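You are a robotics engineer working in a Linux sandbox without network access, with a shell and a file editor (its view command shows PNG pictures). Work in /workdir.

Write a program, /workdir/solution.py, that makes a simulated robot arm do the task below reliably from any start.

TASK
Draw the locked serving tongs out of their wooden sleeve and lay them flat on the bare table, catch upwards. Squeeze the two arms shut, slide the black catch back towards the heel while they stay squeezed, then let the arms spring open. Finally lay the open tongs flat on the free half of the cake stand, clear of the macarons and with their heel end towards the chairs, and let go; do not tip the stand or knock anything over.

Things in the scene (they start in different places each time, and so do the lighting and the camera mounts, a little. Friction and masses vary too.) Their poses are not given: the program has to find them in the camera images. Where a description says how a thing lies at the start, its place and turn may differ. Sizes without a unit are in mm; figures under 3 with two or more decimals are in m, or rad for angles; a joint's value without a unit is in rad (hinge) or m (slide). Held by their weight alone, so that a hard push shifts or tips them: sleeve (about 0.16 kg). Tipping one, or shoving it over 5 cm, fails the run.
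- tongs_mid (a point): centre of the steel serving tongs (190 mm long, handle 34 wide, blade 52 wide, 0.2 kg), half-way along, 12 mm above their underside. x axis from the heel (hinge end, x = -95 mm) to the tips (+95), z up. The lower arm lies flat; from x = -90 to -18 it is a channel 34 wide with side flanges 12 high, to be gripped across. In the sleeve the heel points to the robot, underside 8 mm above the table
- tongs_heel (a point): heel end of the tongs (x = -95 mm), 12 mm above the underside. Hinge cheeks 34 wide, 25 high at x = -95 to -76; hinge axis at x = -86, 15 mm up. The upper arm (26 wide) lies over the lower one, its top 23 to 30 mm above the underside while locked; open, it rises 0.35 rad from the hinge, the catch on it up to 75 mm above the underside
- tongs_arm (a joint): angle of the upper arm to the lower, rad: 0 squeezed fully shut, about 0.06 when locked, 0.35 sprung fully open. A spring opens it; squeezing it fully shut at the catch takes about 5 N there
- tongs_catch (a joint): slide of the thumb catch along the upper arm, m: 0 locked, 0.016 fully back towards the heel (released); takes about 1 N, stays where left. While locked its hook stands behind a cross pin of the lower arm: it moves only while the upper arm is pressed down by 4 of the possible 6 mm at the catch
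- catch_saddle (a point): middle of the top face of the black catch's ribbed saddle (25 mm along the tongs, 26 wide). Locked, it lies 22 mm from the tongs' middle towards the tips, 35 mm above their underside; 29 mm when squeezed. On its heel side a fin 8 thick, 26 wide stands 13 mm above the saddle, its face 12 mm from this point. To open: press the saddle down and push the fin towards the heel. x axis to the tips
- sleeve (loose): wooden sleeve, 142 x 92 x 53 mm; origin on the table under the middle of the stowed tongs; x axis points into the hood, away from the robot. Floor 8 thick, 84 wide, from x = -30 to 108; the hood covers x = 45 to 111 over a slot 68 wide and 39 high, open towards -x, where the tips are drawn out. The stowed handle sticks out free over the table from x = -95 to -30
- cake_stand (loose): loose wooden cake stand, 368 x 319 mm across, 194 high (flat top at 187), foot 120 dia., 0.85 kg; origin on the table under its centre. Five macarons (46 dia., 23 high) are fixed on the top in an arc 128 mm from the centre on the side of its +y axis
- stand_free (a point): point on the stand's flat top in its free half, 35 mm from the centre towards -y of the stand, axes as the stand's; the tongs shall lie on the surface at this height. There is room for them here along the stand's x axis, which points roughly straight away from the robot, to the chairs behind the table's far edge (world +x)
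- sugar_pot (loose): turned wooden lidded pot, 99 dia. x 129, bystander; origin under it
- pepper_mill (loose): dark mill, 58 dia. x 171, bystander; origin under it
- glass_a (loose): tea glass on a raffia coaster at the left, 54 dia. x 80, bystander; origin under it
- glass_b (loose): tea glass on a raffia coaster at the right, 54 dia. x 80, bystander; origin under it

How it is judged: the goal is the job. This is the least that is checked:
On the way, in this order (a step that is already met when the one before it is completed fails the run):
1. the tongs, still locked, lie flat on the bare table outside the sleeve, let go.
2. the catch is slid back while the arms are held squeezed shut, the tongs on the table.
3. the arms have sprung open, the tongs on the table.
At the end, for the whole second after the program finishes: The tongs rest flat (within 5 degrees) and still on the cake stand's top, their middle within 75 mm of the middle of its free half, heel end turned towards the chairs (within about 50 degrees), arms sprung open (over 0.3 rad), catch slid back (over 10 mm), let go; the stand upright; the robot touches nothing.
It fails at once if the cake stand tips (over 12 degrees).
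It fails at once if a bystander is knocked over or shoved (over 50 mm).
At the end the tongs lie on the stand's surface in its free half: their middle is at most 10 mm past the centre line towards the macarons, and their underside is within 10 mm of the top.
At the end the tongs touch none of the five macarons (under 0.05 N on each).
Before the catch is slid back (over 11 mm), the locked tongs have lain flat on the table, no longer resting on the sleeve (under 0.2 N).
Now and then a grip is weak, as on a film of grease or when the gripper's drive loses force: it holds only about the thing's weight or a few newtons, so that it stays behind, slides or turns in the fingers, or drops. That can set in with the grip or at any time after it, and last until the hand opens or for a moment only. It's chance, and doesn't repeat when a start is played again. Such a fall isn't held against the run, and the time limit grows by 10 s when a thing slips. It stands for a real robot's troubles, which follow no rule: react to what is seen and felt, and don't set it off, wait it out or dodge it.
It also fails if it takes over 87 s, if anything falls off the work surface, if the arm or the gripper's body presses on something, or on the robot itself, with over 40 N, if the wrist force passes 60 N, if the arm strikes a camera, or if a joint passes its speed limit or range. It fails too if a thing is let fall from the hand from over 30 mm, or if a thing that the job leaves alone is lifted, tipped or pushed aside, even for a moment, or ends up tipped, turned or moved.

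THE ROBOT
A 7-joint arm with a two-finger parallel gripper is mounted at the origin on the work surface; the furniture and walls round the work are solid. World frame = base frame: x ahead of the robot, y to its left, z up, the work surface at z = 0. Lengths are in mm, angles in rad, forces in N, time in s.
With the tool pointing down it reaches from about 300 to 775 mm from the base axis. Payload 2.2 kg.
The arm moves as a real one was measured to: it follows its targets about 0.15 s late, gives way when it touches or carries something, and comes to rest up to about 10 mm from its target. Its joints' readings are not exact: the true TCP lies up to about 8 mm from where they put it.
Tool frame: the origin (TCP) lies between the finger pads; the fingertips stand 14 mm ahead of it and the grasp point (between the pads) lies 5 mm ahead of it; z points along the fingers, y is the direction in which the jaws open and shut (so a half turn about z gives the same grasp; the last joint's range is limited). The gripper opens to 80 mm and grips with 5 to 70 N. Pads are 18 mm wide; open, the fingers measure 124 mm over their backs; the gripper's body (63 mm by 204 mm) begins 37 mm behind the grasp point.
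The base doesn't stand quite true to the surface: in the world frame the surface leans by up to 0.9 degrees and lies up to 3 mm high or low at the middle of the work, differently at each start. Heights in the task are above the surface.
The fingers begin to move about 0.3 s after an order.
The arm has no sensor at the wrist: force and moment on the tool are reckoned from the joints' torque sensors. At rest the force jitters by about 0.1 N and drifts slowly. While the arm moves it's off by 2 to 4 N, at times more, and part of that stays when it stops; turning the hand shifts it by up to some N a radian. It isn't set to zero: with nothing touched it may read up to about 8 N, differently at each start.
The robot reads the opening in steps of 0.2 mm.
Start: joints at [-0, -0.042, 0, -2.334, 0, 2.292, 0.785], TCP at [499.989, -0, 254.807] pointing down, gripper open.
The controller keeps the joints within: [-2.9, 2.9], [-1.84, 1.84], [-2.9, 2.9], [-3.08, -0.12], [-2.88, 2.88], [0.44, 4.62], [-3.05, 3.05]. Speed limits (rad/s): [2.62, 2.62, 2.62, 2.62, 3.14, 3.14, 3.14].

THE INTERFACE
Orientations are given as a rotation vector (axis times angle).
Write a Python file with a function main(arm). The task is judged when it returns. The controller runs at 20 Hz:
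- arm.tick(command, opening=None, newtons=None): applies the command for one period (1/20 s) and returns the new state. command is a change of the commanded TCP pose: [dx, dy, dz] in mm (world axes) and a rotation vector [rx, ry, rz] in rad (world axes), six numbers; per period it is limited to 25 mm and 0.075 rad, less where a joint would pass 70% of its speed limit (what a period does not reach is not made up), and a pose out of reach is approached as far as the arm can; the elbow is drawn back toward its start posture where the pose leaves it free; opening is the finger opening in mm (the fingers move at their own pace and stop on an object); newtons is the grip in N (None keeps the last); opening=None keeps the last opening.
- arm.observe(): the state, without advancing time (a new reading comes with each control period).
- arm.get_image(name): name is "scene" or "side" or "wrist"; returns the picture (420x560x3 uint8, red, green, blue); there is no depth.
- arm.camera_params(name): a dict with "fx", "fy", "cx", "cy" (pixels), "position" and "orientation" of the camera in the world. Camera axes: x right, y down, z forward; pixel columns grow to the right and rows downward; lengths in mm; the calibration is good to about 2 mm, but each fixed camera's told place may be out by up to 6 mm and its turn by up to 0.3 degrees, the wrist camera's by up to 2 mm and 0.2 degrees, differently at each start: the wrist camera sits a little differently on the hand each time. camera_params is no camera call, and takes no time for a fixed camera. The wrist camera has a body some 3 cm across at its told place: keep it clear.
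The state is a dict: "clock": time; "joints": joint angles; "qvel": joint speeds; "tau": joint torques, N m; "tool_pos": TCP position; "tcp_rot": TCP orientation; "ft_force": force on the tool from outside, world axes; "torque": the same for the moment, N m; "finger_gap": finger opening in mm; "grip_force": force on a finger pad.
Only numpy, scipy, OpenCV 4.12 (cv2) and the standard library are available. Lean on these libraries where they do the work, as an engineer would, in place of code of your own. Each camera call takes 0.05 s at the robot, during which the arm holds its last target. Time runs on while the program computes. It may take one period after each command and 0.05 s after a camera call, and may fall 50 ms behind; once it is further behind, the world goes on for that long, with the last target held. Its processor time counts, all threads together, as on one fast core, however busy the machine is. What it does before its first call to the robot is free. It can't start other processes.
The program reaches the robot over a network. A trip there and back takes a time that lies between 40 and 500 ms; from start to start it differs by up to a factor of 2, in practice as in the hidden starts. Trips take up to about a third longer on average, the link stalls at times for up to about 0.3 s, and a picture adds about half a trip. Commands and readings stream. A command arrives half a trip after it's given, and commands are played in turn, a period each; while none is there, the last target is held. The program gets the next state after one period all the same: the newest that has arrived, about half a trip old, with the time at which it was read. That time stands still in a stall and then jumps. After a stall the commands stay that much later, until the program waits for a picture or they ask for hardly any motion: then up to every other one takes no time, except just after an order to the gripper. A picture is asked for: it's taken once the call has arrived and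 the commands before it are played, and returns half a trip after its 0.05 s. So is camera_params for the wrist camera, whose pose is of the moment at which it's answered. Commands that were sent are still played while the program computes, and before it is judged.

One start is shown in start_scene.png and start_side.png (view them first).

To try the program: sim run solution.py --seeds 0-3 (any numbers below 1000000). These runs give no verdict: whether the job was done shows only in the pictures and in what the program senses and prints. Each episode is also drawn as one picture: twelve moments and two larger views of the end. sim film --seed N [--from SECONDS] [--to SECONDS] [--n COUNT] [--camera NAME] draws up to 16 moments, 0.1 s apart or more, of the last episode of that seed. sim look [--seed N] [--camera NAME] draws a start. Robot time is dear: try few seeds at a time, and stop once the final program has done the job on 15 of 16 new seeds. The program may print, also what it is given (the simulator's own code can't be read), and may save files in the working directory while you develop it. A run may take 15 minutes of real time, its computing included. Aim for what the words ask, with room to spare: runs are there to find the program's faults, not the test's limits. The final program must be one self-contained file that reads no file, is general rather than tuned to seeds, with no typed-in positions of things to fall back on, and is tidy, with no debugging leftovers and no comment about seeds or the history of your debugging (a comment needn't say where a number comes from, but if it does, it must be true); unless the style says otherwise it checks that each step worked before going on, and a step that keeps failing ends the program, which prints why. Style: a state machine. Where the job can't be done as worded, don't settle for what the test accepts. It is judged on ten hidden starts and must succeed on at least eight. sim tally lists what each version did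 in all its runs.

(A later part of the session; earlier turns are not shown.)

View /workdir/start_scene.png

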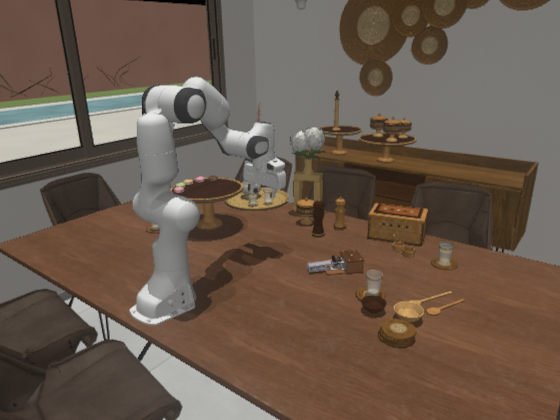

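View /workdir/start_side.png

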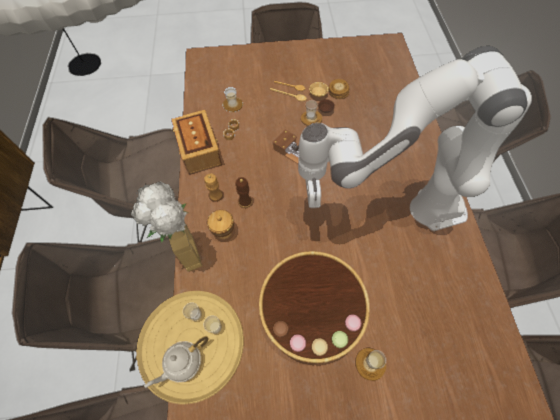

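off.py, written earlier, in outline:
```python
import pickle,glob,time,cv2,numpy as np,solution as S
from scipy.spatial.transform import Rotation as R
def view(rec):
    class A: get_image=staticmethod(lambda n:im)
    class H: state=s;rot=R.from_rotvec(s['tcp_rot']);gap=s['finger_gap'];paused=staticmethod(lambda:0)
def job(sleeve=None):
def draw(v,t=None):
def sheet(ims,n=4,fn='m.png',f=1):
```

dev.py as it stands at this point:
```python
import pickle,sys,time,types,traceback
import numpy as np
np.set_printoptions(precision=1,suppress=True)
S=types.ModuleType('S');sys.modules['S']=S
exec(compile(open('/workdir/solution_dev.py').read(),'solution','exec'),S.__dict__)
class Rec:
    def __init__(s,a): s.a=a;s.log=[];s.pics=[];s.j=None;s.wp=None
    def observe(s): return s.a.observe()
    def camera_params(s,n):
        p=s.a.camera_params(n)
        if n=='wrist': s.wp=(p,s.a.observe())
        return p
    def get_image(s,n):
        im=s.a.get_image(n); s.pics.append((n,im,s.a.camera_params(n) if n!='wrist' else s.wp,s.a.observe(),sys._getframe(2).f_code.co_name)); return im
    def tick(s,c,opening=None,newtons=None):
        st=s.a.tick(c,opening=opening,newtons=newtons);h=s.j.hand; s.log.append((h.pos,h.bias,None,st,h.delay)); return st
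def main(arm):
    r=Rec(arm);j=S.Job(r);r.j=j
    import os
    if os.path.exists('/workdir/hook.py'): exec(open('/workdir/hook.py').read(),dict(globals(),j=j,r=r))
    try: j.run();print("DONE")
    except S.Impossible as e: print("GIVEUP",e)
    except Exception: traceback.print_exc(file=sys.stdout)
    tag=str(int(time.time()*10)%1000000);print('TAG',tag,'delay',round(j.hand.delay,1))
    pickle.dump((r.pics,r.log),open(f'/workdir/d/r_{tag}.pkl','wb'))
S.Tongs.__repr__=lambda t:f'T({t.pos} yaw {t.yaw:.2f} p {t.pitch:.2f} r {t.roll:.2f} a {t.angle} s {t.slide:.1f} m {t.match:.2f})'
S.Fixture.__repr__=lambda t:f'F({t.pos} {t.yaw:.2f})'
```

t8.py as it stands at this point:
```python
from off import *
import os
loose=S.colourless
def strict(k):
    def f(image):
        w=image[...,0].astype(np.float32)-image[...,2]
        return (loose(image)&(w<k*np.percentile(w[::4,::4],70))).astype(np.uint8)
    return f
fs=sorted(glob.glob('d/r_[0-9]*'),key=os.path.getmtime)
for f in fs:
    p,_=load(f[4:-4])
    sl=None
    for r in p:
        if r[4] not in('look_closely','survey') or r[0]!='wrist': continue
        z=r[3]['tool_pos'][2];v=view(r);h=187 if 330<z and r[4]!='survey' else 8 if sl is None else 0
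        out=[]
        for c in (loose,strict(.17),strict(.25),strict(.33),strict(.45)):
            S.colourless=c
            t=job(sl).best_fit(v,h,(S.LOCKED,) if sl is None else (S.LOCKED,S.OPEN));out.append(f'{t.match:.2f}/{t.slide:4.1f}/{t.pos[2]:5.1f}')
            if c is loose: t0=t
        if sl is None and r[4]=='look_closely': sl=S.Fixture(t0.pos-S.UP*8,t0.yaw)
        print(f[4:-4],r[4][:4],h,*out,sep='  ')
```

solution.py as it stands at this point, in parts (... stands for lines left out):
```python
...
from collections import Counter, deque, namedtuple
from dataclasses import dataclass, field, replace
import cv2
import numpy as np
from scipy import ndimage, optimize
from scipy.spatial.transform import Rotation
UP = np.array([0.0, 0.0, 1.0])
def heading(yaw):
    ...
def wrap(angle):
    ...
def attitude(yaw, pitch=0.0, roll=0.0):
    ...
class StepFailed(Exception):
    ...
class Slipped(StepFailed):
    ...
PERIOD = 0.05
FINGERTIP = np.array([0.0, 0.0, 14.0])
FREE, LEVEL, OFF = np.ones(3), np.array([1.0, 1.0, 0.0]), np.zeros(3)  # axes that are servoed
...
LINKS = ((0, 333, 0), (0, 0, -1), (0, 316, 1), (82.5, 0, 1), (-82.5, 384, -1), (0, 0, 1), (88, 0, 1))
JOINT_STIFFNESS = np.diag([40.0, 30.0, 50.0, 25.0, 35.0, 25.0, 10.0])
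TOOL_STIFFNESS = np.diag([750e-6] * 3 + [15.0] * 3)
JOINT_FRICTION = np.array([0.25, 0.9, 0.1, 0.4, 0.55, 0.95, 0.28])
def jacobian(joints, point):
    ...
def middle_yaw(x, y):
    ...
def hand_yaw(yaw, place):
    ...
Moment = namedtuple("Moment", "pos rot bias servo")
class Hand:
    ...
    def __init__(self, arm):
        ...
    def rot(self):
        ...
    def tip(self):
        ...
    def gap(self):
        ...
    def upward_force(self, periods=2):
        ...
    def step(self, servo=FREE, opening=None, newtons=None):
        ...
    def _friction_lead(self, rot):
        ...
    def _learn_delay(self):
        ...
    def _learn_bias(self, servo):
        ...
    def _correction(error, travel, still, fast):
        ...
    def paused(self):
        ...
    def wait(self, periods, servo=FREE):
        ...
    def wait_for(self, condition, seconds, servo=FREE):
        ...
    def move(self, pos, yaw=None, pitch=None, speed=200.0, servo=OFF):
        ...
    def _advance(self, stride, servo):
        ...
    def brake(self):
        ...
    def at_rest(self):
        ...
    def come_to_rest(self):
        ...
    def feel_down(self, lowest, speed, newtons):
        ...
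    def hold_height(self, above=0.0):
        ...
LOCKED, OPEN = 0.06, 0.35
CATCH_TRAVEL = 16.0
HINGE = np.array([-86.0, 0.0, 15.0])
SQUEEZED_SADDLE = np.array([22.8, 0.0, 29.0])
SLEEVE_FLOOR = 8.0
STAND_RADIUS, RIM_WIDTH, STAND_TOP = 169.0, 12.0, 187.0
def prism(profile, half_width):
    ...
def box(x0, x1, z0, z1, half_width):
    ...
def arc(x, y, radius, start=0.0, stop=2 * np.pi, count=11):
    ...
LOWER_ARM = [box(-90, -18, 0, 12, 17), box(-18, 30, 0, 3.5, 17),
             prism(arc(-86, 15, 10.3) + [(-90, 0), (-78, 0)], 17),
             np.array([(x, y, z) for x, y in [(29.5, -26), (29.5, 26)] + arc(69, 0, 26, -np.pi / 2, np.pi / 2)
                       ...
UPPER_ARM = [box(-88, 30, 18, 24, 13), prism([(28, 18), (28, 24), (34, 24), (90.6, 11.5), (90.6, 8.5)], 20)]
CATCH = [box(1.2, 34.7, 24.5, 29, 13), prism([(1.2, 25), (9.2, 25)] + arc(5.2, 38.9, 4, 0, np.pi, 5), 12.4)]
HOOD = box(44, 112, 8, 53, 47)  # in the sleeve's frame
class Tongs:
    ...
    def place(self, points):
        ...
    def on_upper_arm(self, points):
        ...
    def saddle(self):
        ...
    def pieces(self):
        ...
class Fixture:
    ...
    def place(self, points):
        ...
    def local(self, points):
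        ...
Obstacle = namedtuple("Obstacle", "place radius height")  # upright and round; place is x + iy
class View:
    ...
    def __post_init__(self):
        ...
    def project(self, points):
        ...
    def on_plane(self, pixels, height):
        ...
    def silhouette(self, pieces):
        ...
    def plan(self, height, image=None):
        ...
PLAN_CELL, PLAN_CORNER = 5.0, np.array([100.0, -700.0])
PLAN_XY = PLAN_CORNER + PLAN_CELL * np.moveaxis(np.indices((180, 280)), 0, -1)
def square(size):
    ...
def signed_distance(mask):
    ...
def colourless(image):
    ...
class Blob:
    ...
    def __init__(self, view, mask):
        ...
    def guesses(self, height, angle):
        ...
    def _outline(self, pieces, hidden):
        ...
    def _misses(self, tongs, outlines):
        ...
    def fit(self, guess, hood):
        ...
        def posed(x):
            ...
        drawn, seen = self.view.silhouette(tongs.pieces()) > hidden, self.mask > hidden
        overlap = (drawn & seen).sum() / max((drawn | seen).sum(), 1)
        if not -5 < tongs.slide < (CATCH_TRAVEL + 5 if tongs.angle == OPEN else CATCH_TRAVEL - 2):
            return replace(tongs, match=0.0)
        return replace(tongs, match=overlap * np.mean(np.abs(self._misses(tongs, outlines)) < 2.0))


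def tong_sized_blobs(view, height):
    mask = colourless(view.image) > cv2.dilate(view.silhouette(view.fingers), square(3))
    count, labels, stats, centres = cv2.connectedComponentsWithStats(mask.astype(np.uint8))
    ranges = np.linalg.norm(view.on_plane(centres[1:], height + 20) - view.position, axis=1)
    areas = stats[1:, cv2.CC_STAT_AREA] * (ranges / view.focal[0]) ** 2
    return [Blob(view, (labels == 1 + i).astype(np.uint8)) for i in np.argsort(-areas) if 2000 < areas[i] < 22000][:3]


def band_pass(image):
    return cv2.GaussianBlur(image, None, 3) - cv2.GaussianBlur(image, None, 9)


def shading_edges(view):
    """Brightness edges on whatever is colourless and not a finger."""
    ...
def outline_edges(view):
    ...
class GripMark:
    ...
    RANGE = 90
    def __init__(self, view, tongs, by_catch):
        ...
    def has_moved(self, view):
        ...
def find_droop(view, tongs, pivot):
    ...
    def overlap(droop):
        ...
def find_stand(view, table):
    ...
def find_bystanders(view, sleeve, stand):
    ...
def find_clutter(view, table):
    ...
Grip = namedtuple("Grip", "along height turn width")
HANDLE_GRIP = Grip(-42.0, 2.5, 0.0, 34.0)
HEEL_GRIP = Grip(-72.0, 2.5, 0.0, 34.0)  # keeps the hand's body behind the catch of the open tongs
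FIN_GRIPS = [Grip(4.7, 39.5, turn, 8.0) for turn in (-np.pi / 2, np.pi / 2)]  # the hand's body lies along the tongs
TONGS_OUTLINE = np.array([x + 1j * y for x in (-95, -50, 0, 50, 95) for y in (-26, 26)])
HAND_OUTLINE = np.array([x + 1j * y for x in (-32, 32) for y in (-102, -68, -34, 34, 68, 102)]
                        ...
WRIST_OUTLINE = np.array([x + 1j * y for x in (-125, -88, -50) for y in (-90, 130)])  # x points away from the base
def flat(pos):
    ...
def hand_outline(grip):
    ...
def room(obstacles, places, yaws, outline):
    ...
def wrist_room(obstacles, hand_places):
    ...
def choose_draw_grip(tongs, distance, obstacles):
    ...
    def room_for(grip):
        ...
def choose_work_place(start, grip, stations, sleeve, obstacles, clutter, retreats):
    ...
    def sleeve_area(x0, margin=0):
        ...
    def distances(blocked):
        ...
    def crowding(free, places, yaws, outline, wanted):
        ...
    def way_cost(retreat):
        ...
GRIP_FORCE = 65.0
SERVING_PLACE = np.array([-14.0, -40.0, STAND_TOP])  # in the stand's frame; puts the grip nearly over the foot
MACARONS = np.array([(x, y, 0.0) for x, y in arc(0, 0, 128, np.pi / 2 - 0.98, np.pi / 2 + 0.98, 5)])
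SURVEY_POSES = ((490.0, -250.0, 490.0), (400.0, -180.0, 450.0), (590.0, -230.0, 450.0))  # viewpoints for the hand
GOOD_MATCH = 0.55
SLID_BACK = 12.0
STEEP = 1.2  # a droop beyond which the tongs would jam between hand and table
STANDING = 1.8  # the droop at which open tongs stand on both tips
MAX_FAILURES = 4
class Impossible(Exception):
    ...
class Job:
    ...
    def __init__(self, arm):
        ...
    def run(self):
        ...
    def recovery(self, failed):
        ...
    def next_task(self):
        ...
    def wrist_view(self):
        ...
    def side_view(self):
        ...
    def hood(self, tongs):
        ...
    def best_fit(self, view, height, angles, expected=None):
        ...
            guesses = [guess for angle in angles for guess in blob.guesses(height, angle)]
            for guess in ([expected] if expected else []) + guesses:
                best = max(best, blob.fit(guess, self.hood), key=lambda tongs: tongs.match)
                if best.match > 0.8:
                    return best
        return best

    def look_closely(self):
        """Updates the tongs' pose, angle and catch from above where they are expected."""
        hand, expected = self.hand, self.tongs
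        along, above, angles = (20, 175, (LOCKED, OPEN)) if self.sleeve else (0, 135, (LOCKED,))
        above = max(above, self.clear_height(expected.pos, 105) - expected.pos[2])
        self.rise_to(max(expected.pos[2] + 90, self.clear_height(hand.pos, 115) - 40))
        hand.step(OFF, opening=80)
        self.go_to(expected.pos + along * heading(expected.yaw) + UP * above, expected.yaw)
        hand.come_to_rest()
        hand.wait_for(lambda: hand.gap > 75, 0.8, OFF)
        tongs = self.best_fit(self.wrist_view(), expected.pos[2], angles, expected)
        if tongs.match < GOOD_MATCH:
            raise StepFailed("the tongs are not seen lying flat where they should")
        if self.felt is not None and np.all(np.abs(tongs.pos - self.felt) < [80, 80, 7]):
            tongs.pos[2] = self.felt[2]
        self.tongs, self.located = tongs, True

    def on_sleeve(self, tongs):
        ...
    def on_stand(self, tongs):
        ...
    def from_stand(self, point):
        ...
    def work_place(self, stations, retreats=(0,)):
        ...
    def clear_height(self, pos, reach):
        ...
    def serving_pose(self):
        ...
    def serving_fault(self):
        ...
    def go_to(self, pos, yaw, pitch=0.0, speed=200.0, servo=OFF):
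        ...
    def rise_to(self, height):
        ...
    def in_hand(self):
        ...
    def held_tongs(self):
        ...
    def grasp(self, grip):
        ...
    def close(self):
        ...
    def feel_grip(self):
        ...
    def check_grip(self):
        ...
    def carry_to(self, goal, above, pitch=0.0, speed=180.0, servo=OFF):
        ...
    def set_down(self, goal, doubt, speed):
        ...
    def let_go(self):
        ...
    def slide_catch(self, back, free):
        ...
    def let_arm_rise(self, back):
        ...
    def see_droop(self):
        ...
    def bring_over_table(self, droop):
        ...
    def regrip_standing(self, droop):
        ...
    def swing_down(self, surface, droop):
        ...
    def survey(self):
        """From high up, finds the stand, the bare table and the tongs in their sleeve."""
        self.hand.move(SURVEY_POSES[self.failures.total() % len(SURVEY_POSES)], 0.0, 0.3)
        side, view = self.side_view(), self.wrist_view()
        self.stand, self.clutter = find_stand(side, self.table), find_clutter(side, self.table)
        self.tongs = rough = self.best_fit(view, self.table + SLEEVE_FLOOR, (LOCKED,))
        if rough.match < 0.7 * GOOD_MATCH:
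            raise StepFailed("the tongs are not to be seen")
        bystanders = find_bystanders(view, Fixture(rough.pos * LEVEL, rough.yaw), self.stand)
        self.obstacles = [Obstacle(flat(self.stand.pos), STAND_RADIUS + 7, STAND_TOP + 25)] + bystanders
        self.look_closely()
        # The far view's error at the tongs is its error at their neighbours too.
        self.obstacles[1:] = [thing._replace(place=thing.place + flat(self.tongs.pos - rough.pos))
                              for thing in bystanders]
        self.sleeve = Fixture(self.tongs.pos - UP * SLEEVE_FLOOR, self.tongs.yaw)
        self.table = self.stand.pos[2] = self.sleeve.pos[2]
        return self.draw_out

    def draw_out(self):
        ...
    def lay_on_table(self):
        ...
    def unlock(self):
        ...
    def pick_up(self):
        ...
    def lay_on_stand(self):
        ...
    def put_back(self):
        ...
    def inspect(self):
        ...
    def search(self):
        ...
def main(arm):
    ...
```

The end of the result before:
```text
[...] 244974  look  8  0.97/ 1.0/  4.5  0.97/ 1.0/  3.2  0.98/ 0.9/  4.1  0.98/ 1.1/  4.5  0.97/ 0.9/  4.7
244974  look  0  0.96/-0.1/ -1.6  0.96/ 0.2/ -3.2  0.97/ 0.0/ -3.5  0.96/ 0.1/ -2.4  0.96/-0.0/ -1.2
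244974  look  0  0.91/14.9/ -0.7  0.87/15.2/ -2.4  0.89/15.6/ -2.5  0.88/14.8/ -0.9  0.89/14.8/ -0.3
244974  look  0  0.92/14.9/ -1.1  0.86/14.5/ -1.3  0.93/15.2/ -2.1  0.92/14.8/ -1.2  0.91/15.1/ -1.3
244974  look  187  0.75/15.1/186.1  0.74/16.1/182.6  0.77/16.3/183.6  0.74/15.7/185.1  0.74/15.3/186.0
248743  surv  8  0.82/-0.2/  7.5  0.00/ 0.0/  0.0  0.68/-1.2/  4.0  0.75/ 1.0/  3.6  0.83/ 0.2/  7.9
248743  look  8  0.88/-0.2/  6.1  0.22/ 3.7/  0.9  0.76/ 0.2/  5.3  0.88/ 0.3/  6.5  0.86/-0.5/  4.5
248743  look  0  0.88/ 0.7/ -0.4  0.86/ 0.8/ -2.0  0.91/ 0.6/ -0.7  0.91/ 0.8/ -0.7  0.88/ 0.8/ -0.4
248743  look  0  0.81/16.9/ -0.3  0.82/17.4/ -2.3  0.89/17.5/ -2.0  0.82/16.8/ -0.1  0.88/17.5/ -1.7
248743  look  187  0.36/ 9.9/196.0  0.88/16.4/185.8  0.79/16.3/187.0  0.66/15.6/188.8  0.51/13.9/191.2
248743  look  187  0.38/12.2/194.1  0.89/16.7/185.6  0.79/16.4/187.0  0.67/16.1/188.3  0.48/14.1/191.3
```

```bash
cd /workdir && python3 - <<'E'
s=open('solution_dev.py').read()
old=s[s.index('def tong_sized_blobs'):s.index('def band_pass')]
new='''def pure_grey(image):
    """A stricter mask than colourless, which leaves out dark wood that is paled by glare."""
    warmth = image[..., 0].astype(np.float32) - image[..., 2]
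    return colourless(image) & (warmth < 0.2 * np.percentile(warmth[::4, ::4], 70))


def tong_sized_blobs(view, height):
    fingers = cv2.dilate(view.silhouette(view.fingers), square(3))
    for segment in (colourless, pure_grey):
        _, labels, stats, centres = cv2.connectedComponentsWithStats((segment(view.image) > fingers).astype(np.uint8))
        ranges = np.linalg.norm(view.on_plane(centres[1:], height + 20) - view.position, axis=1)
        areas = stats[1:, cv2.CC_STAT_AREA] * (ranges / view.focal[0]) ** 2
        for index in [index for index in np.argsort(-areas) if 2000 < areas[index] < 22000][:3]:
            yield Blob(view, (labels == 1 + index).astype(np.uint8))


'''
s=s.replace(old,new)
open('solution_dev.py','w').write(s)
E
cat > gen.sh <<'E'
python3 -c "
s=open('solution_dev.py').read()
open('solution.py','w').write(''.join(l for l in s.splitlines(True) if '#DEV' not in l))"
awk 'length>120' solution.py; md5sum solution.py
E
sh gen.sh
cat > t8.py <<'E'
from off import *
import os
for f in sorted(glob.glob('d/r_[0-9]*'),key=os.path.getmtime)[-6:]:
    p,_=load(f[4:-4]);sl=None
    for r in p:
        if r[4] not in('look_closely','survey') or r[0]!='wrist': continue
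        z=r[3]['tool_pos'][2];v=view(r);h=187 if 330<z and r[4]!='survey' else 8 if sl is None else 0
        t0=time.time();t=job(sl).best_fit(v,h,(S.LOCKED,) if sl is None else (S.LOCKED,S.OPEN))
        if sl is None and r[4]=='look_closely': sl=S.Fixture(t.pos-S.UP*8,t.yaw)
        print(f[4:-4],r[4][:4],h,t,round(time.time()-t0,2))
E
python3 t8.py; cat inject.py faults.json; ls hook.py
```

```text
341772ff3f696e7938faf01a6bd5d221  solution.py
234803 surv 8 T([ 597.1 -318.9    9.7] yaw 6.06 p 0.00 r 0.00 a 0.06 s 0.6 m 0.97) 0.07
234803 look 8 T([ 592.9 -312.    11.3] yaw 6.07 p 0.00 r 0.00 a 0.06 s 0.3 m 0.91) 0.06
234803 look 0 T([ 360.3 -184.8    2.9] yaw 2.55 p 0.00 r 0.00 a 0.06 s 0.6 m 0.95) 0.05
234803 look 0 T([ 373.  -189.9    0.8] yaw 2.55 p 0.00 r 0.00 a 0.35 s 18.0 m 0.86) 0.08
234803 look 0 T([ 291.  -399.8    5.9] yaw 0.70 p 0.00 r 0.00 a 0.35 s 14.8 m 0.90) 0.11
234803 look 0 T([ 293.7 -405.4    5.4] yaw 0.70 p 0.00 r 0.00 a 0.35 s 15.3 m 0.90) 0.12
234803 look 187 T([617.3 112.3 188.8] yaw 2.87 p 0.00 r 0.00 a 0.35 s 16.0 m 0.93) 0.08
244846 surv 8 T([ 641.8 -250.9    7.1] yaw 6.08 p 0.00 r 0.00 a 0.06 s 0.4 m 0.97) 0.04
244846 look 8 T([ 642.4 -243.     6.1] yaw 6.10 p 0.00 r 0.00 a 0.06 s 0.7 m 0.96) 0.05
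244846 look 0 T([ 288.8 -310.6   -1.1] yaw 0.71 p 0.00 r 0.00 a 0.06 s -0.1 m 0.88) 0.06
244846 look 0 T([ 287.8 -320.2   -1.9] yaw 0.70 p 0.00 r 0.00 a 0.35 s 15.6 m 0.85) 0.11
244846 look 187 T([657.6  72.9 191.3] yaw 3.06 p 0.00 r 0.00 a 0.35 s 14.6 m 0.82) 0.08
244852 surv 8 T([ 681.4 -122.7    6.2] yaw 5.91 p 0.00 r 0.00 a 0.06 s 0.3 m 0.93) 0.06
244852 look 8 T([ 685.2 -115.4    6.9] yaw 5.93 p 0.00 r 0.00 a 0.06 s 1.0 m 0.97) 0.06
244852 look 0 T([ 256.6 -367.1    0.1] yaw 2.20 p 0.00 r 0.00 a 0.06 s 1.2 m 0.94) 0.04
244852 look 0 T([ 264.9 -377.2    0. ] yaw 2.21 p 0.00 r 0.00 a 0.35 s 16.8 m 0.92) 0.07
244852 look 187 T([586.8  94.  188.5] yaw -3.12 p 0.00 r 0.00 a 0.35 s 16.3 m 0.94) 0.07
244867 surv 8 T([ 636.1 -248.5    8.3] yaw 0.18 p 0.00 r 0.00 a 0.06 s 0.2 m 0.95) 0.05
244867 look 8 T([ 635.2 -240.4    9.9] yaw 0.20 p 0.00 r 0.00 a 0.06 s 0.1 m 0.93) 0.06
244867 look 0 T([ 411.1 -190.6    1. ] yaw 2.80 p 0.00 r 0.00 a 0.06 s 0.8 m 0.92) 0.04
244867 look 0 T([ 424.6 -195.5    0.2] yaw 2.81 p 0.00 r 0.00 a 0.35 s 16.7 m 0.92) 0.08
244867 look 187 T([576.4 233.6 186.3] yaw -3.06 p 0.00 r 0.00 a 0.35 s 15.8 m 0.80) 0.08
244974 surv 8 T([ 475.2 -359.8    7.6] yaw 6.17 p 0.00 r 0.00 a 0.06 s 0.1 m 0.96) 0.05
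244974 look 8 T([ 474.4 -348.1    4.5] yaw 6.19 p 0.00 r 0.00 a 0.06 s 1.0 m 0.97) 0.06
244974 look 0 T([411.6 -33.1  -1.6] yaw 1.61 p 0.00 r 0.00 a 0.06 s -0.1 m 0.96) 0.04
244974 look 0 T([419.2 -40.5  -0.7] yaw 1.59 p 0.00 r 0.00 a 0.35 s 14.9 m 0.91) 0.08
244974 look 0 T([425.8 -41.   -1.1] yaw 1.59 p 0.00 r 0.00 a 0.35 s 14.9 m 0.92) 0.08
244974 look 187 T([571.4 284.2 186.1] yaw -2.86 p 0.00 r 0.00 a 0.35 s 15.1 m 0.75) 0.19
248743 surv 8 T([ 659.3 -203.7    7.5] yaw 0.71 p 0.00 r 0.00 a 0.06 s -0.2 m 0.82) 0.05
248743 look 8 T([ 662.6 -195.8    6.1] yaw 0.73 p 0.00 r 0.00 a 0.06 s -0.2 m 0.88) 0.05
248743 look 0 T([ 458.8 -239.4   -0.4] yaw 2.85 p 0.00 r 0.00 a 0.06 s 0.7 m 0.88) 0.03
248743 look 0 T([ 471.1 -242.5   -0.3] yaw 2.87 p 0.00 r 0.00 a 0.35 s 16.9 m 0.81) 0.08
248743 look 187 T([456.1 173.8 186.3] yaw 2.76 p 0.00 r 0.00 a 0.35 s 16.4 m 0.88) 0.18
248743 look 187 T([456.2 173.6 186.2] yaw 2.76 p 0.00 r 0.00 a 0.35 s 16.5 m 0.88) 0.18
# development only: fault injection. FAULTS maps a stand/sleeve-independent key to (state, ticks after entry, kind)
import os,json
plans=json.load(open('/workdir/faults.json'))
key=str(int(round(j.arm.camera_params('side')['position'][0]*10)))
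plan=plans[int(key)%len(plans)] if isinstance(plans,list) else plans.get(key)
print('FAULT',key,plan)
tick=r.tick;st={'n':None,'done':False,'on':0,'N':65}
name,after,kind=plan
def wrapstate(f):
    def g():
        if not st['done'] and st['n'] is None: st['n']=0
        return f()
    g.__name__=f.__name__;return g
setattr(j,name,wrapstate(getattr(j,name)))
def t(c,opening=None,newtons=None):
    if st['n'] is not None and not st['done']:
        st['n']+=1
        if st['n']==after:
            print('  INJECT',kind,j.hand.pos);st['on']=1
            if kind=='drop': opening=40
            else: newtons=5
        elif st['on']:
            st['on']+=1
            if kind=='drop' and st['on']==8: opening=0;st['done']=True
            elif kind=='moment' and st['on']==12: newtons=65;st['done']=True
            elif opening: st['done']=True
            elif kind!='drop': newtons=5
    s=tick(c,opening=opening,newtons=newtons)
    return s
r.tick=t
{"6461":["lay_on_stand",42,"moment"],"6080":["lay_on_stand",14,"weak"]}
ls: cannot access 'hook.py': No such file or directory
```

```bash
cd /workdir && sim run solution.py --seeds 301 ; sim run solution.py --seeds 229; cp inject.py hook.py; sim run dev.py --seeds 3; rm hook.py
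```

```text
seed 301: ran (54.98 s, 0.27 s of it while the program computed)
  peaks (forces smoothed over 0.04 s; joint_speed as a share of its limit): {'wrist_N': 12.55, 'joint_speed': 0.39}
  printed:
      0.2 s  survey
      6.2 s  draw_out
     13.9 s  lay_on_table
     24.4 s  unlock
     35.3 s  pick_up
     41.7 s  lay_on_stand
    Done: the open tongs lie at (-11, -38) mm on the stand, catch 16 mm back.
seed 301 drawn, picture: /workdir/pics/film_59_301.png
1 run
seed 229: ran (57.33 s, 0.14 s of it while the program computed)
  peaks (forces smoothed over 0.04 s; joint_speed as a share of its limit): {'wrist_N': 14.03, 'joint_speed': 0.57}
  printed:
      0.1 s  survey
      5.7 s  draw_out
     15.6 s  lay_on_table
     27.0 s  unlock
     37.3 s  pick_up
     43.6 s  lay_on_stand
    Done: the open tongs lie at (-13, -41) mm on the stand, catch 16 mm back.
seed 229 drawn, picture: /workdir/pics/film_60_229.png
1 run
seed 3: ran (79.11 s, 0.22 s of it while the program computed)
  peaks (forces smoothed over 0.04 s; joint_speed as a share of its limit): {'wrist_N': 19.43, 'joint_speed': 0.61}
  printed:
    FAULT 6080 ['lay_on_stand', 14, 'weak']
      0.1 s  survey
       F([565. 275.   0.] 0.15) T([ 600.6 -358.6    8.6] yaw 0.28 p 0.00 r 0.00 a 0.06 s -0.0 m 0.90)
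       by 50 [] [] 0.47
       by 29 [] [] 0.47
       by 28 [[425.0, -530.0], [800.0, -535.0], [810.0, 65.0]] [99.4 62.9 87.5] 0.99
       T([ 600.6 -350.5    6. ] yaw 0.29 p 0.00 r 0.00 a 0.06 s 0.6 m 0.92) moved [ 0.   8.1 -2.5]
      6.0 s  draw_out
       rooms [42, 65, 65]
       grasped [ 0.8 -0.5  0. ] 33.499 64.27472807525696
       mark 0.93 [ 0 -2]
     13.2 s  lay_on_table
       plan 0 282 165
       goal T([ 385. -135.   -2.] yaw 2.80 p 0.00 r 0.00 a 0.06 s 0.0 m 0.00)
       mark 0.89 [ 1 -4]
       T([ 386.  -139.6   -4.1] yaw 2.85 p 0.00 r 0.00 a 0.06 s -0.7 m 0.97) moved [ 0.9 -5.  -1.3]
     23.8 s  unlock
       T([ 398.5 -144.1   -4.6] yaw 2.85 p 0.00 r 0.00 a 0.35 s 15.2 m 0.90) moved [ 7.1 -5.9  2. ]
     34.5 s  pick_up
       grasped [ 2.6 -0.3  1.7] 33.499 64.9155474541476
       mark 0.97 [ 0 -4]
     40.6 s  lay_on_stand
      INJECT weak [ 467.4 -164.9  166.6]
             lay_on_stand failed: the grip's force is only 5 N
     41.7 s  put_back
       plan 0 114 114
     57.3 s  inspect
       T([ 412.1 -125.9   -1.2] yaw 2.79 p 0.00 r 0.00 a 0.35 s 13.9 m 0.85) moved [-13.    5.4  -2.5]
     59.8 s  pick_up
       grasped [ 0.7 -0.5  0.9] 33.499 65.03678564877191
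       mark 0.94 [ 0 -4]
     65.9 s  lay_on_stand
       mark 0.97 [ 0 -3]
       mark 0.96 [ 0 -4]
       T([558.6 232.9 187.5] yaw -3.00 p 0.00 r 0.00 a 0.35 s 14.1 m 0.86) moved [ 1.4 -0.6  0.9]
    DONE
    TAG 253274 delay 10.6
seed 3 drawn, picture: /workdir/pics/film_61_3.png
1 run
```

```bash
cd /workdir && sim run solution.py --seeds 400-407 | tee d/final_a.txt
```

```text
seed 400: ran (64.35 s, 0.12 s of it while the program computed)
  peaks (forces smoothed over 0.04 s; joint_speed as a share of its limit): {'wrist_N': 17.83, 'joint_speed': 0.43}
  printed:
      0.1 s  survey
      5.7 s  draw_out
             draw_out failed: the grip's force is only 6 N
     10.8 s  put_back
     13.7 s  inspect
     16.0 s  draw_out
     23.0 s  lay_on_table
             lay_on_table failed: the tongs have shifted in the fingers
     28.4 s  put_back
     32.7 s  inspect
     35.3 s  unlock
     46.0 s  pick_up
     52.0 s  lay_on_stand
    Done: the open tongs lie at (-12, -41) mm on the stand, catch 15 mm back.
seed 401: ran (51.87 s, 0.14 s of it while the program computed)
  peaks (forces smoothed over 0.04 s; joint_speed as a share of its limit): {'wrist_N': 16.46, 'joint_speed': 0.39}
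  printed:
      0.1 s  survey
      5.9 s  draw_out
     13.0 s  lay_on_table
     22.5 s  unlock
     32.9 s  pick_up
     39.0 s  lay_on_stand
    Done: the open tongs lie at (-11, -43) mm on the stand, catch 16 mm back.
seed 402: ran (54.32 s, 0.47 s of it while the program computed)
  peaks (forces smoothed over 0.04 s; joint_speed as a share of its limit): {'wrist_N': 20.49, 'joint_speed': 0.4}
  printed:
      0.1 s  survey
      5.9 s  draw_out
     13.0 s  lay_on_table
     23.9 s  unlock
     34.5 s  pick_up
     40.3 s  lay_on_stand
    Done: the open tongs lie at (-14, -40) mm on the stand, catch 16 mm back.
seed 403: ran (63.26 s, 0.15 s of it while the program computed)
  peaks (forces smoothed over 0.04 s; joint_speed as a share of its limit): {'wrist_N': 16.99, 'joint_speed': 0.38}
  printed:
      0.1 s  survey
      5.7 s  draw_out
             draw_out failed: the grip's force is only 23 N
     11.8 s  put_back
     15.3 s  inspect
     17.8 s  draw_out
     23.6 s  lay_on_table
     33.8 s  unlock
     44.6 s  pick_up
     50.6 s  lay_on_stand
    Done: the open tongs lie at (-14, -41) mm on the stand, catch 17 mm back.
seed 404: ran (53.64 s, 0.15 s of it while the program computed)
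  peaks (forces smoothed over 0.04 s; joint_speed as a share of its limit): {'wrist_N': 16.08, 'joint_speed': 0.37}
  printed:
      0.1 s  survey
      6.1 s  draw_out
     13.4 s  lay_on_table
     23.8 s  unlock
     34.2 s  pick_up
     40.5 s  lay_on_stand
    Done: the open tongs lie at (-13, -38) mm on the stand, catch 13 mm back.
seed 405: ran (53.46 s, 0.27 s of it while the program computed)
  peaks (forces smoothed over 0.04 s; joint_speed as a share of its limit): {'wrist_N': 17.94, 'joint_speed': 0.37}
  printed:
      0.1 s  survey
      5.7 s  draw_out
     13.0 s  lay_on_table
     23.5 s  unlock
     34.6 s  pick_up
     40.4 s  lay_on_stand
    Done: the open tongs lie at (-15, -40) mm on the stand, catch 15 mm back.
seed 406: ran (51.59 s, 0.13 s of it while the program computed)
  peaks (forces smoothed over 0.04 s; joint_speed as a share of its limit): {'wrist_N': 16.87, 'joint_speed': 0.41}
  printed:
      0.1 s  survey
      6.1 s  draw_out
     13.1 s  lay_on_table
     23.0 s  unlock
     33.4 s  pick_up
     39.5 s  lay_on_stand
    Done: the open tongs lie at (-14, -41) mm on the stand, catch 16 mm back.
seed 407: ran (53.74 s, 0.13 s of it while the program computed)
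  peaks (forces smoothed over 0.04 s; joint_speed as a share of its limit): {'wrist_N': 19.6, 'joint_speed': 0.4}
  printed:
      0.1 s  survey
      5.8 s  draw_out
     13.1 s  lay_on_table
     24.2 s  unlock
     34.6 s  pick_up
     40.5 s  lay_on_stand
    Done: the open tongs lie at (-13, -41) mm on the stand, catch 16 mm back.
seed 400 drawn, picture: /workdir/pics/film_69_400.png
seed 401 drawn, picture: /workdir/pics/film_69_401.png
seed 402 drawn, picture: /workdir/pics/film_69_402.png
seed 403 drawn, picture: /workdir/pics/film_69_403.png
seed 404 drawn, picture: /workdir/pics/film_69_404.png
seed 405 drawn, picture: /workdir/pics/film_69_405.png
seed 406 drawn, picture: /workdir/pics/film_69_406.png
seed 407 drawn, picture: /workdir/pics/film_69_407.png
8 run
```

```bash
cd /workdir && sim run solution.py --seeds 408-415 | tee d/final_b.txt
```

View /workdir/pics/film_69_400.png

```text
seed 408: ran (64.73 s, 0.36 s of it while the program computed)
  peaks (forces smoothed over 0.04 s; joint_speed as a share of its limit): {'wrist_N': 18.91, 'joint_speed': 0.38}
  printed:
      0.2 s  survey
      6.0 s  draw_out
     13.2 s  lay_on_table
     24.6 s  unlock
     35.3 s  pick_up
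             pick_up failed: the grip's force is only 37 N
     40.4 s  put_back
     43.8 s  inspect
     46.5 s  pick_up
     52.7 s  lay_on_stand
    Done: the open tongs lie at (-12, -41) mm on the stand, catch 15 mm back.
seed 409: ran (55.9 s, 0.18 s of it while the program computed)
  peaks (forces smoothed over 0.04 s; joint_speed as a share of its limit): {'wrist_N': 20.31, 'joint_speed': 0.42}
  printed:
      0.1 s  survey
      6.3 s  draw_out
     13.9 s  lay_on_table
     24.9 s  unlock
     36.1 s  pick_up
     42.8 s  lay_on_stand
    Done: the open tongs lie at (-14, -41) mm on the stand, catch 16 mm back.
seed 410: ran (55.08 s, 0.13 s of it while the program computed)
  peaks (forces smoothed over 0.04 s; joint_speed as a share of its limit): {'wrist_N': 21.45, 'joint_speed': 0.39}
  printed:
      0.2 s  survey
      6.0 s  draw_out
     13.3 s  lay_on_table
     24.5 s  unlock
     35.5 s  pick_up
     41.7 s  lay_on_stand
    Done: the open tongs lie at (-13, -42) mm on the stand, catch 15 mm back.
seed 411: ran (65.5 s, 0.37 s of it while the program computed)
  peaks (forces smoothed over 0.04 s; joint_speed as a share of its limit): {'wrist_N': 22.19, 'joint_speed': 0.4}
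  printed:
      0.2 s  survey
      6.2 s  draw_out
             draw_out failed: the grip's force is only 17 N
     11.0 s  put_back
     13.4 s  inspect
     16.0 s  draw_out
     23.4 s  lay_on_table
     33.7 s  unlock
     44.9 s  pick_up
     51.2 s  lay_on_stand
    Done: the open tongs lie at (-16, -40) mm on the stand, catch 15 mm back.
seed 412: ran (63.23 s, 0.16 s of it while the program computed)
  peaks (forces smoothed over 0.04 s; joint_speed as a share of its limit): {'wrist_N': 15.14, 'joint_speed': 0.41}
  printed:
      0.1 s  survey
      5.7 s  draw_out
     13.1 s  lay_on_table
     24.3 s  unlock
     34.7 s  pick_up
             pick_up failed: the grip's force is only 14 N
     39.6 s  put_back
     42.2 s  inspect
     44.8 s  pick_up
     50.8 s  lay_on_stand
    Done: the open tongs lie at (-12, -41) mm on the stand, catch 15 mm back.
seed 413: ran (53.34 s, 0.13 s of it while the program computed)
  peaks (forces smoothed over 0.04 s; joint_speed as a share of its limit): {'wrist_N': 15.75, 'joint_speed': 0.49}
  printed:
      0.1 s  survey
      5.8 s  draw_out
     12.8 s  lay_on_table
     23.5 s  unlock
     33.7 s  pick_up
     39.6 s  lay_on_stand
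    Done: the open tongs lie at (-13, -42) mm on the stand, catch 15 mm back.
seed 414: ran (55.33 s, 0.14 s of it while the program computed)
  peaks (forces smoothed over 0.04 s; joint_speed as a share of its limit): {'wrist_N': 16.96, 'joint_speed': 0.42}
  printed:
      0.1 s  survey
      6.0 s  draw_out
     13.6 s  lay_on_table
     24.4 s  unlock
     35.4 s  pick_up
     41.7 s  lay_on_stand
    Done: the open tongs lie at (-12, -39) mm on the stand, catch 15 mm back.
seed 415: ran (54.15 s, 0.14 s of it while the program computed)
  peaks (forces smoothed over 0.04 s; joint_speed as a share of its limit): {'wrist_N': 15.94, 'joint_speed': 0.41}
  printed:
      0.1 s  survey
      6.3 s  draw_out
     13.6 s  lay_on_table
     24.1 s  unlock
     34.7 s  pick_up
     41.0 s  lay_on_stand
    Done: the open tongs lie at (-15, -43) mm on the stand, catch 16 mm back.
seed 408 drawn, picture: /workdir/pics/film_77_408.png
seed 409 drawn, picture: /workdir/pics/film_77_409.png
seed 410 drawn, picture: /workdir/pics/film_77_410.png
seed 411 drawn, picture: /workdir/pics/film_77_411.png
seed 412 drawn, picture: /workdir/pics/film_77_412.png
seed 413 drawn, picture: /workdir/pics/film_77_413.png
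seed 414 drawn, picture: /workdir/pics/film_77_414.png
seed 415 drawn, picture: /workdir/pics/film_77_415.png
8 run
```

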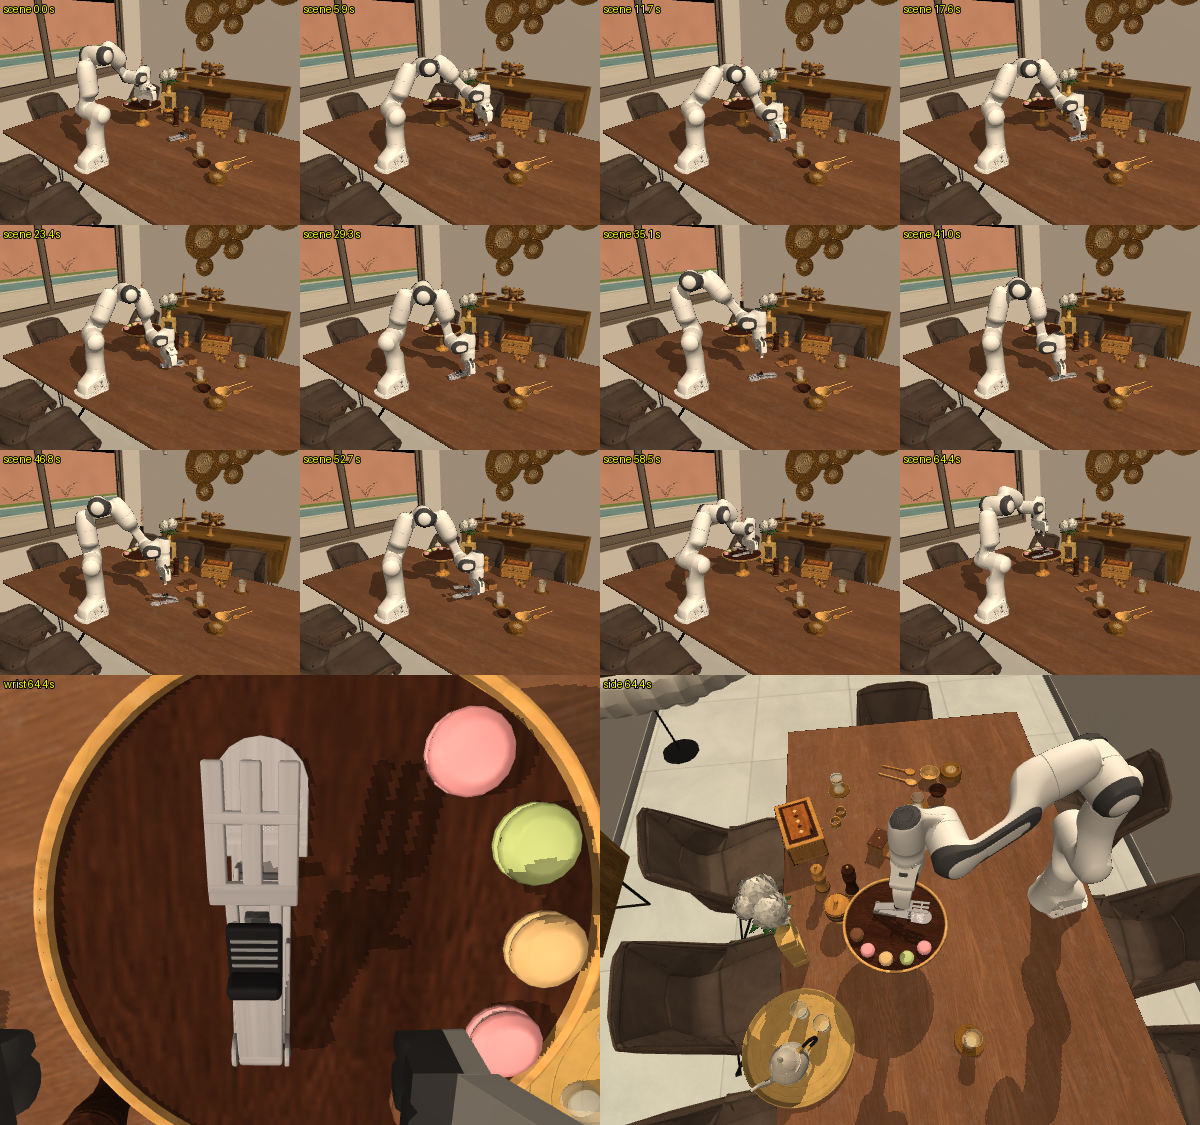

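```bash
cd /workdir && for s in $(seq 400 415); do sim look --seed $s --camera side; done | tail -3; ls -t pics | head -4; python3 - <<'E'
import cv2,glob,numpy as np
ims=[cv2.imread(glob.glob(f'pics/film_*_{s}.png')[0])[675:] for s in range(400,416)]
ims=[cv2.resize(i,None,fx=.42,fy=.42,interpolation=cv2.INTER_AREA) for i in ims]
cv2.imwrite('m.png',np.vstack([np.hstack(ims[i:i+4]) for i in range(0,16,4)]))
E
sim tally | tail -20
```

View /workdir/m.png

```text
picture: /workdir/pics/look_76.png
picture: /workdir/pics/look_77.png
picture: /workdir/pics/look_78.png
look_78.png
look_77.png
look_76.png
look_75.png
version 1, probe1.py: 1 runs, on seeds 0; peak wrist force 1 N, highest fall 0 mm, largest shift of a thing to be left alone 0 mm
version 2, probe2.py: 1 runs, on seeds 0; peak wrist force 13 N, highest fall 0 mm, largest shift of a thing to be left alone 0 mm
version 3, probe3.py: 1 runs, on seeds 0; peak wrist force 22 N, highest fall 0 mm, largest shift of a thing to be left alone 0 mm
version 4, probe4.py: 1 runs, on seeds 3; peak wrist force 2 N, highest fall 0 mm, largest shift of a thing to be left alone 0 mm
version 5, dev.py: 2 runs, on seeds 1-2; peak wrist force 16 N, highest fall 1 mm, largest shift of a thing to be left alone 0 mm
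version 6, dev.py: 23 runs, on seeds 2-6,106,203,223,229; peak wrist force 61 N, highest fall 177 mm, largest shift of a thing to be left alone 0 mm
version 7, solution.py: 8 runs, on seeds 100-107; peak wrist force 50 N, highest fall 2 mm, largest shift of a thing to be left alone 29 mm
version 8, probe5.py: 12 runs, on seeds 106,203,208,212,217,220,223,229-231,242-243; peak wrist force 4 N, highest fall 0 mm, largest shift of a thing to be left alone 0 mm
version 9, solution.py: 8 runs, on seeds 300-307; peak wrist force 21 N, highest fall 1 mm, largest shift of a thing to be left alone 0 mm
version 10, dev.py: 2 runs, on seeds 3,301; peak wrist force 19 N, highest fall 0 mm, largest shift of a thing to be left alone 0 mm
version 11, solution.py as it stands: 18 runs, on seeds 229,301,400-415; peak wrist force 22 N, highest fall 2 mm, largest shift of a thing to be left alone 0 mm
```

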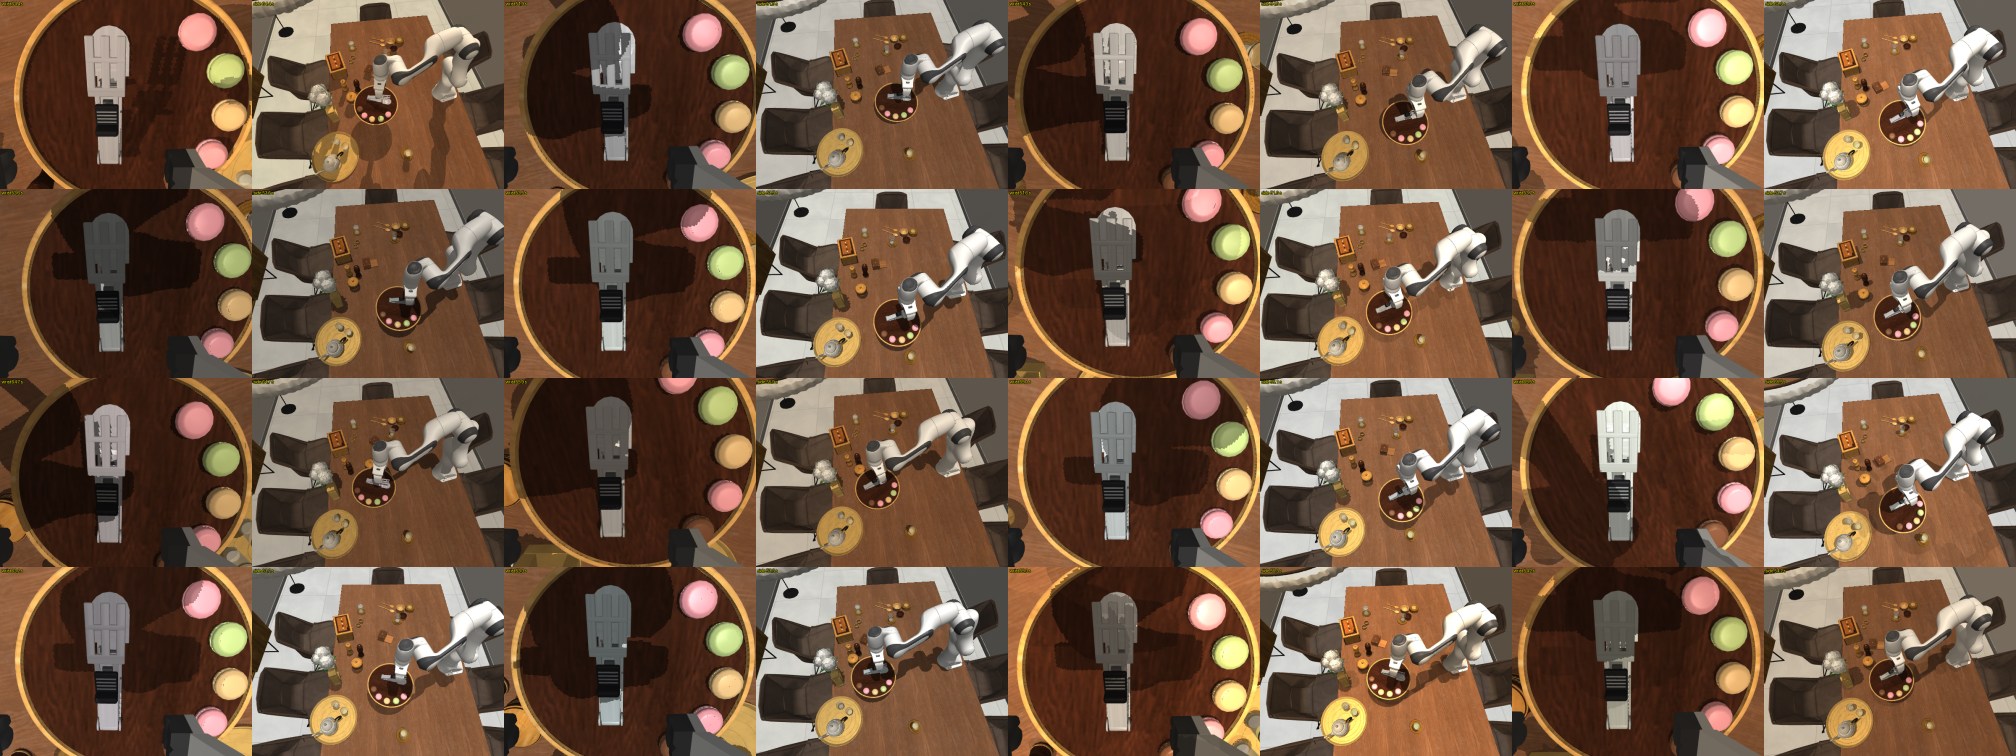

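```bash
cd /workdir && md5sum solution.py; wc -l solution.py; grep -nE "DEV|seed|open\(|pickle|print\(|^import|^from" solution.py; python3 -m pyflakes solution.py 2>&1 | head
```

```text
341772ff3f696e7938faf01a6bd5d221  solution.py
1134 solution.py
7:from collections import Counter, deque, namedtuple
8:from dataclasses import dataclass, field, replace
10:import cv2
11:import numpy as np
12:from scipy import ndimage, optimize
13:from scipy.spatial.transform import Rotation
699:            print(f"{self.hand.state['clock']:5.1f} s  {state.__name__}")
703:                print(f"         {state.__name__} failed: {failure}")
1132:        print(f"Done: the open tongs lie at ({x:.0f}, {y:.0f}) mm on the stand, catch {job.tongs.slide:.0f} mm back.")
1134:        print(f"Giving up: {reason}.")
```

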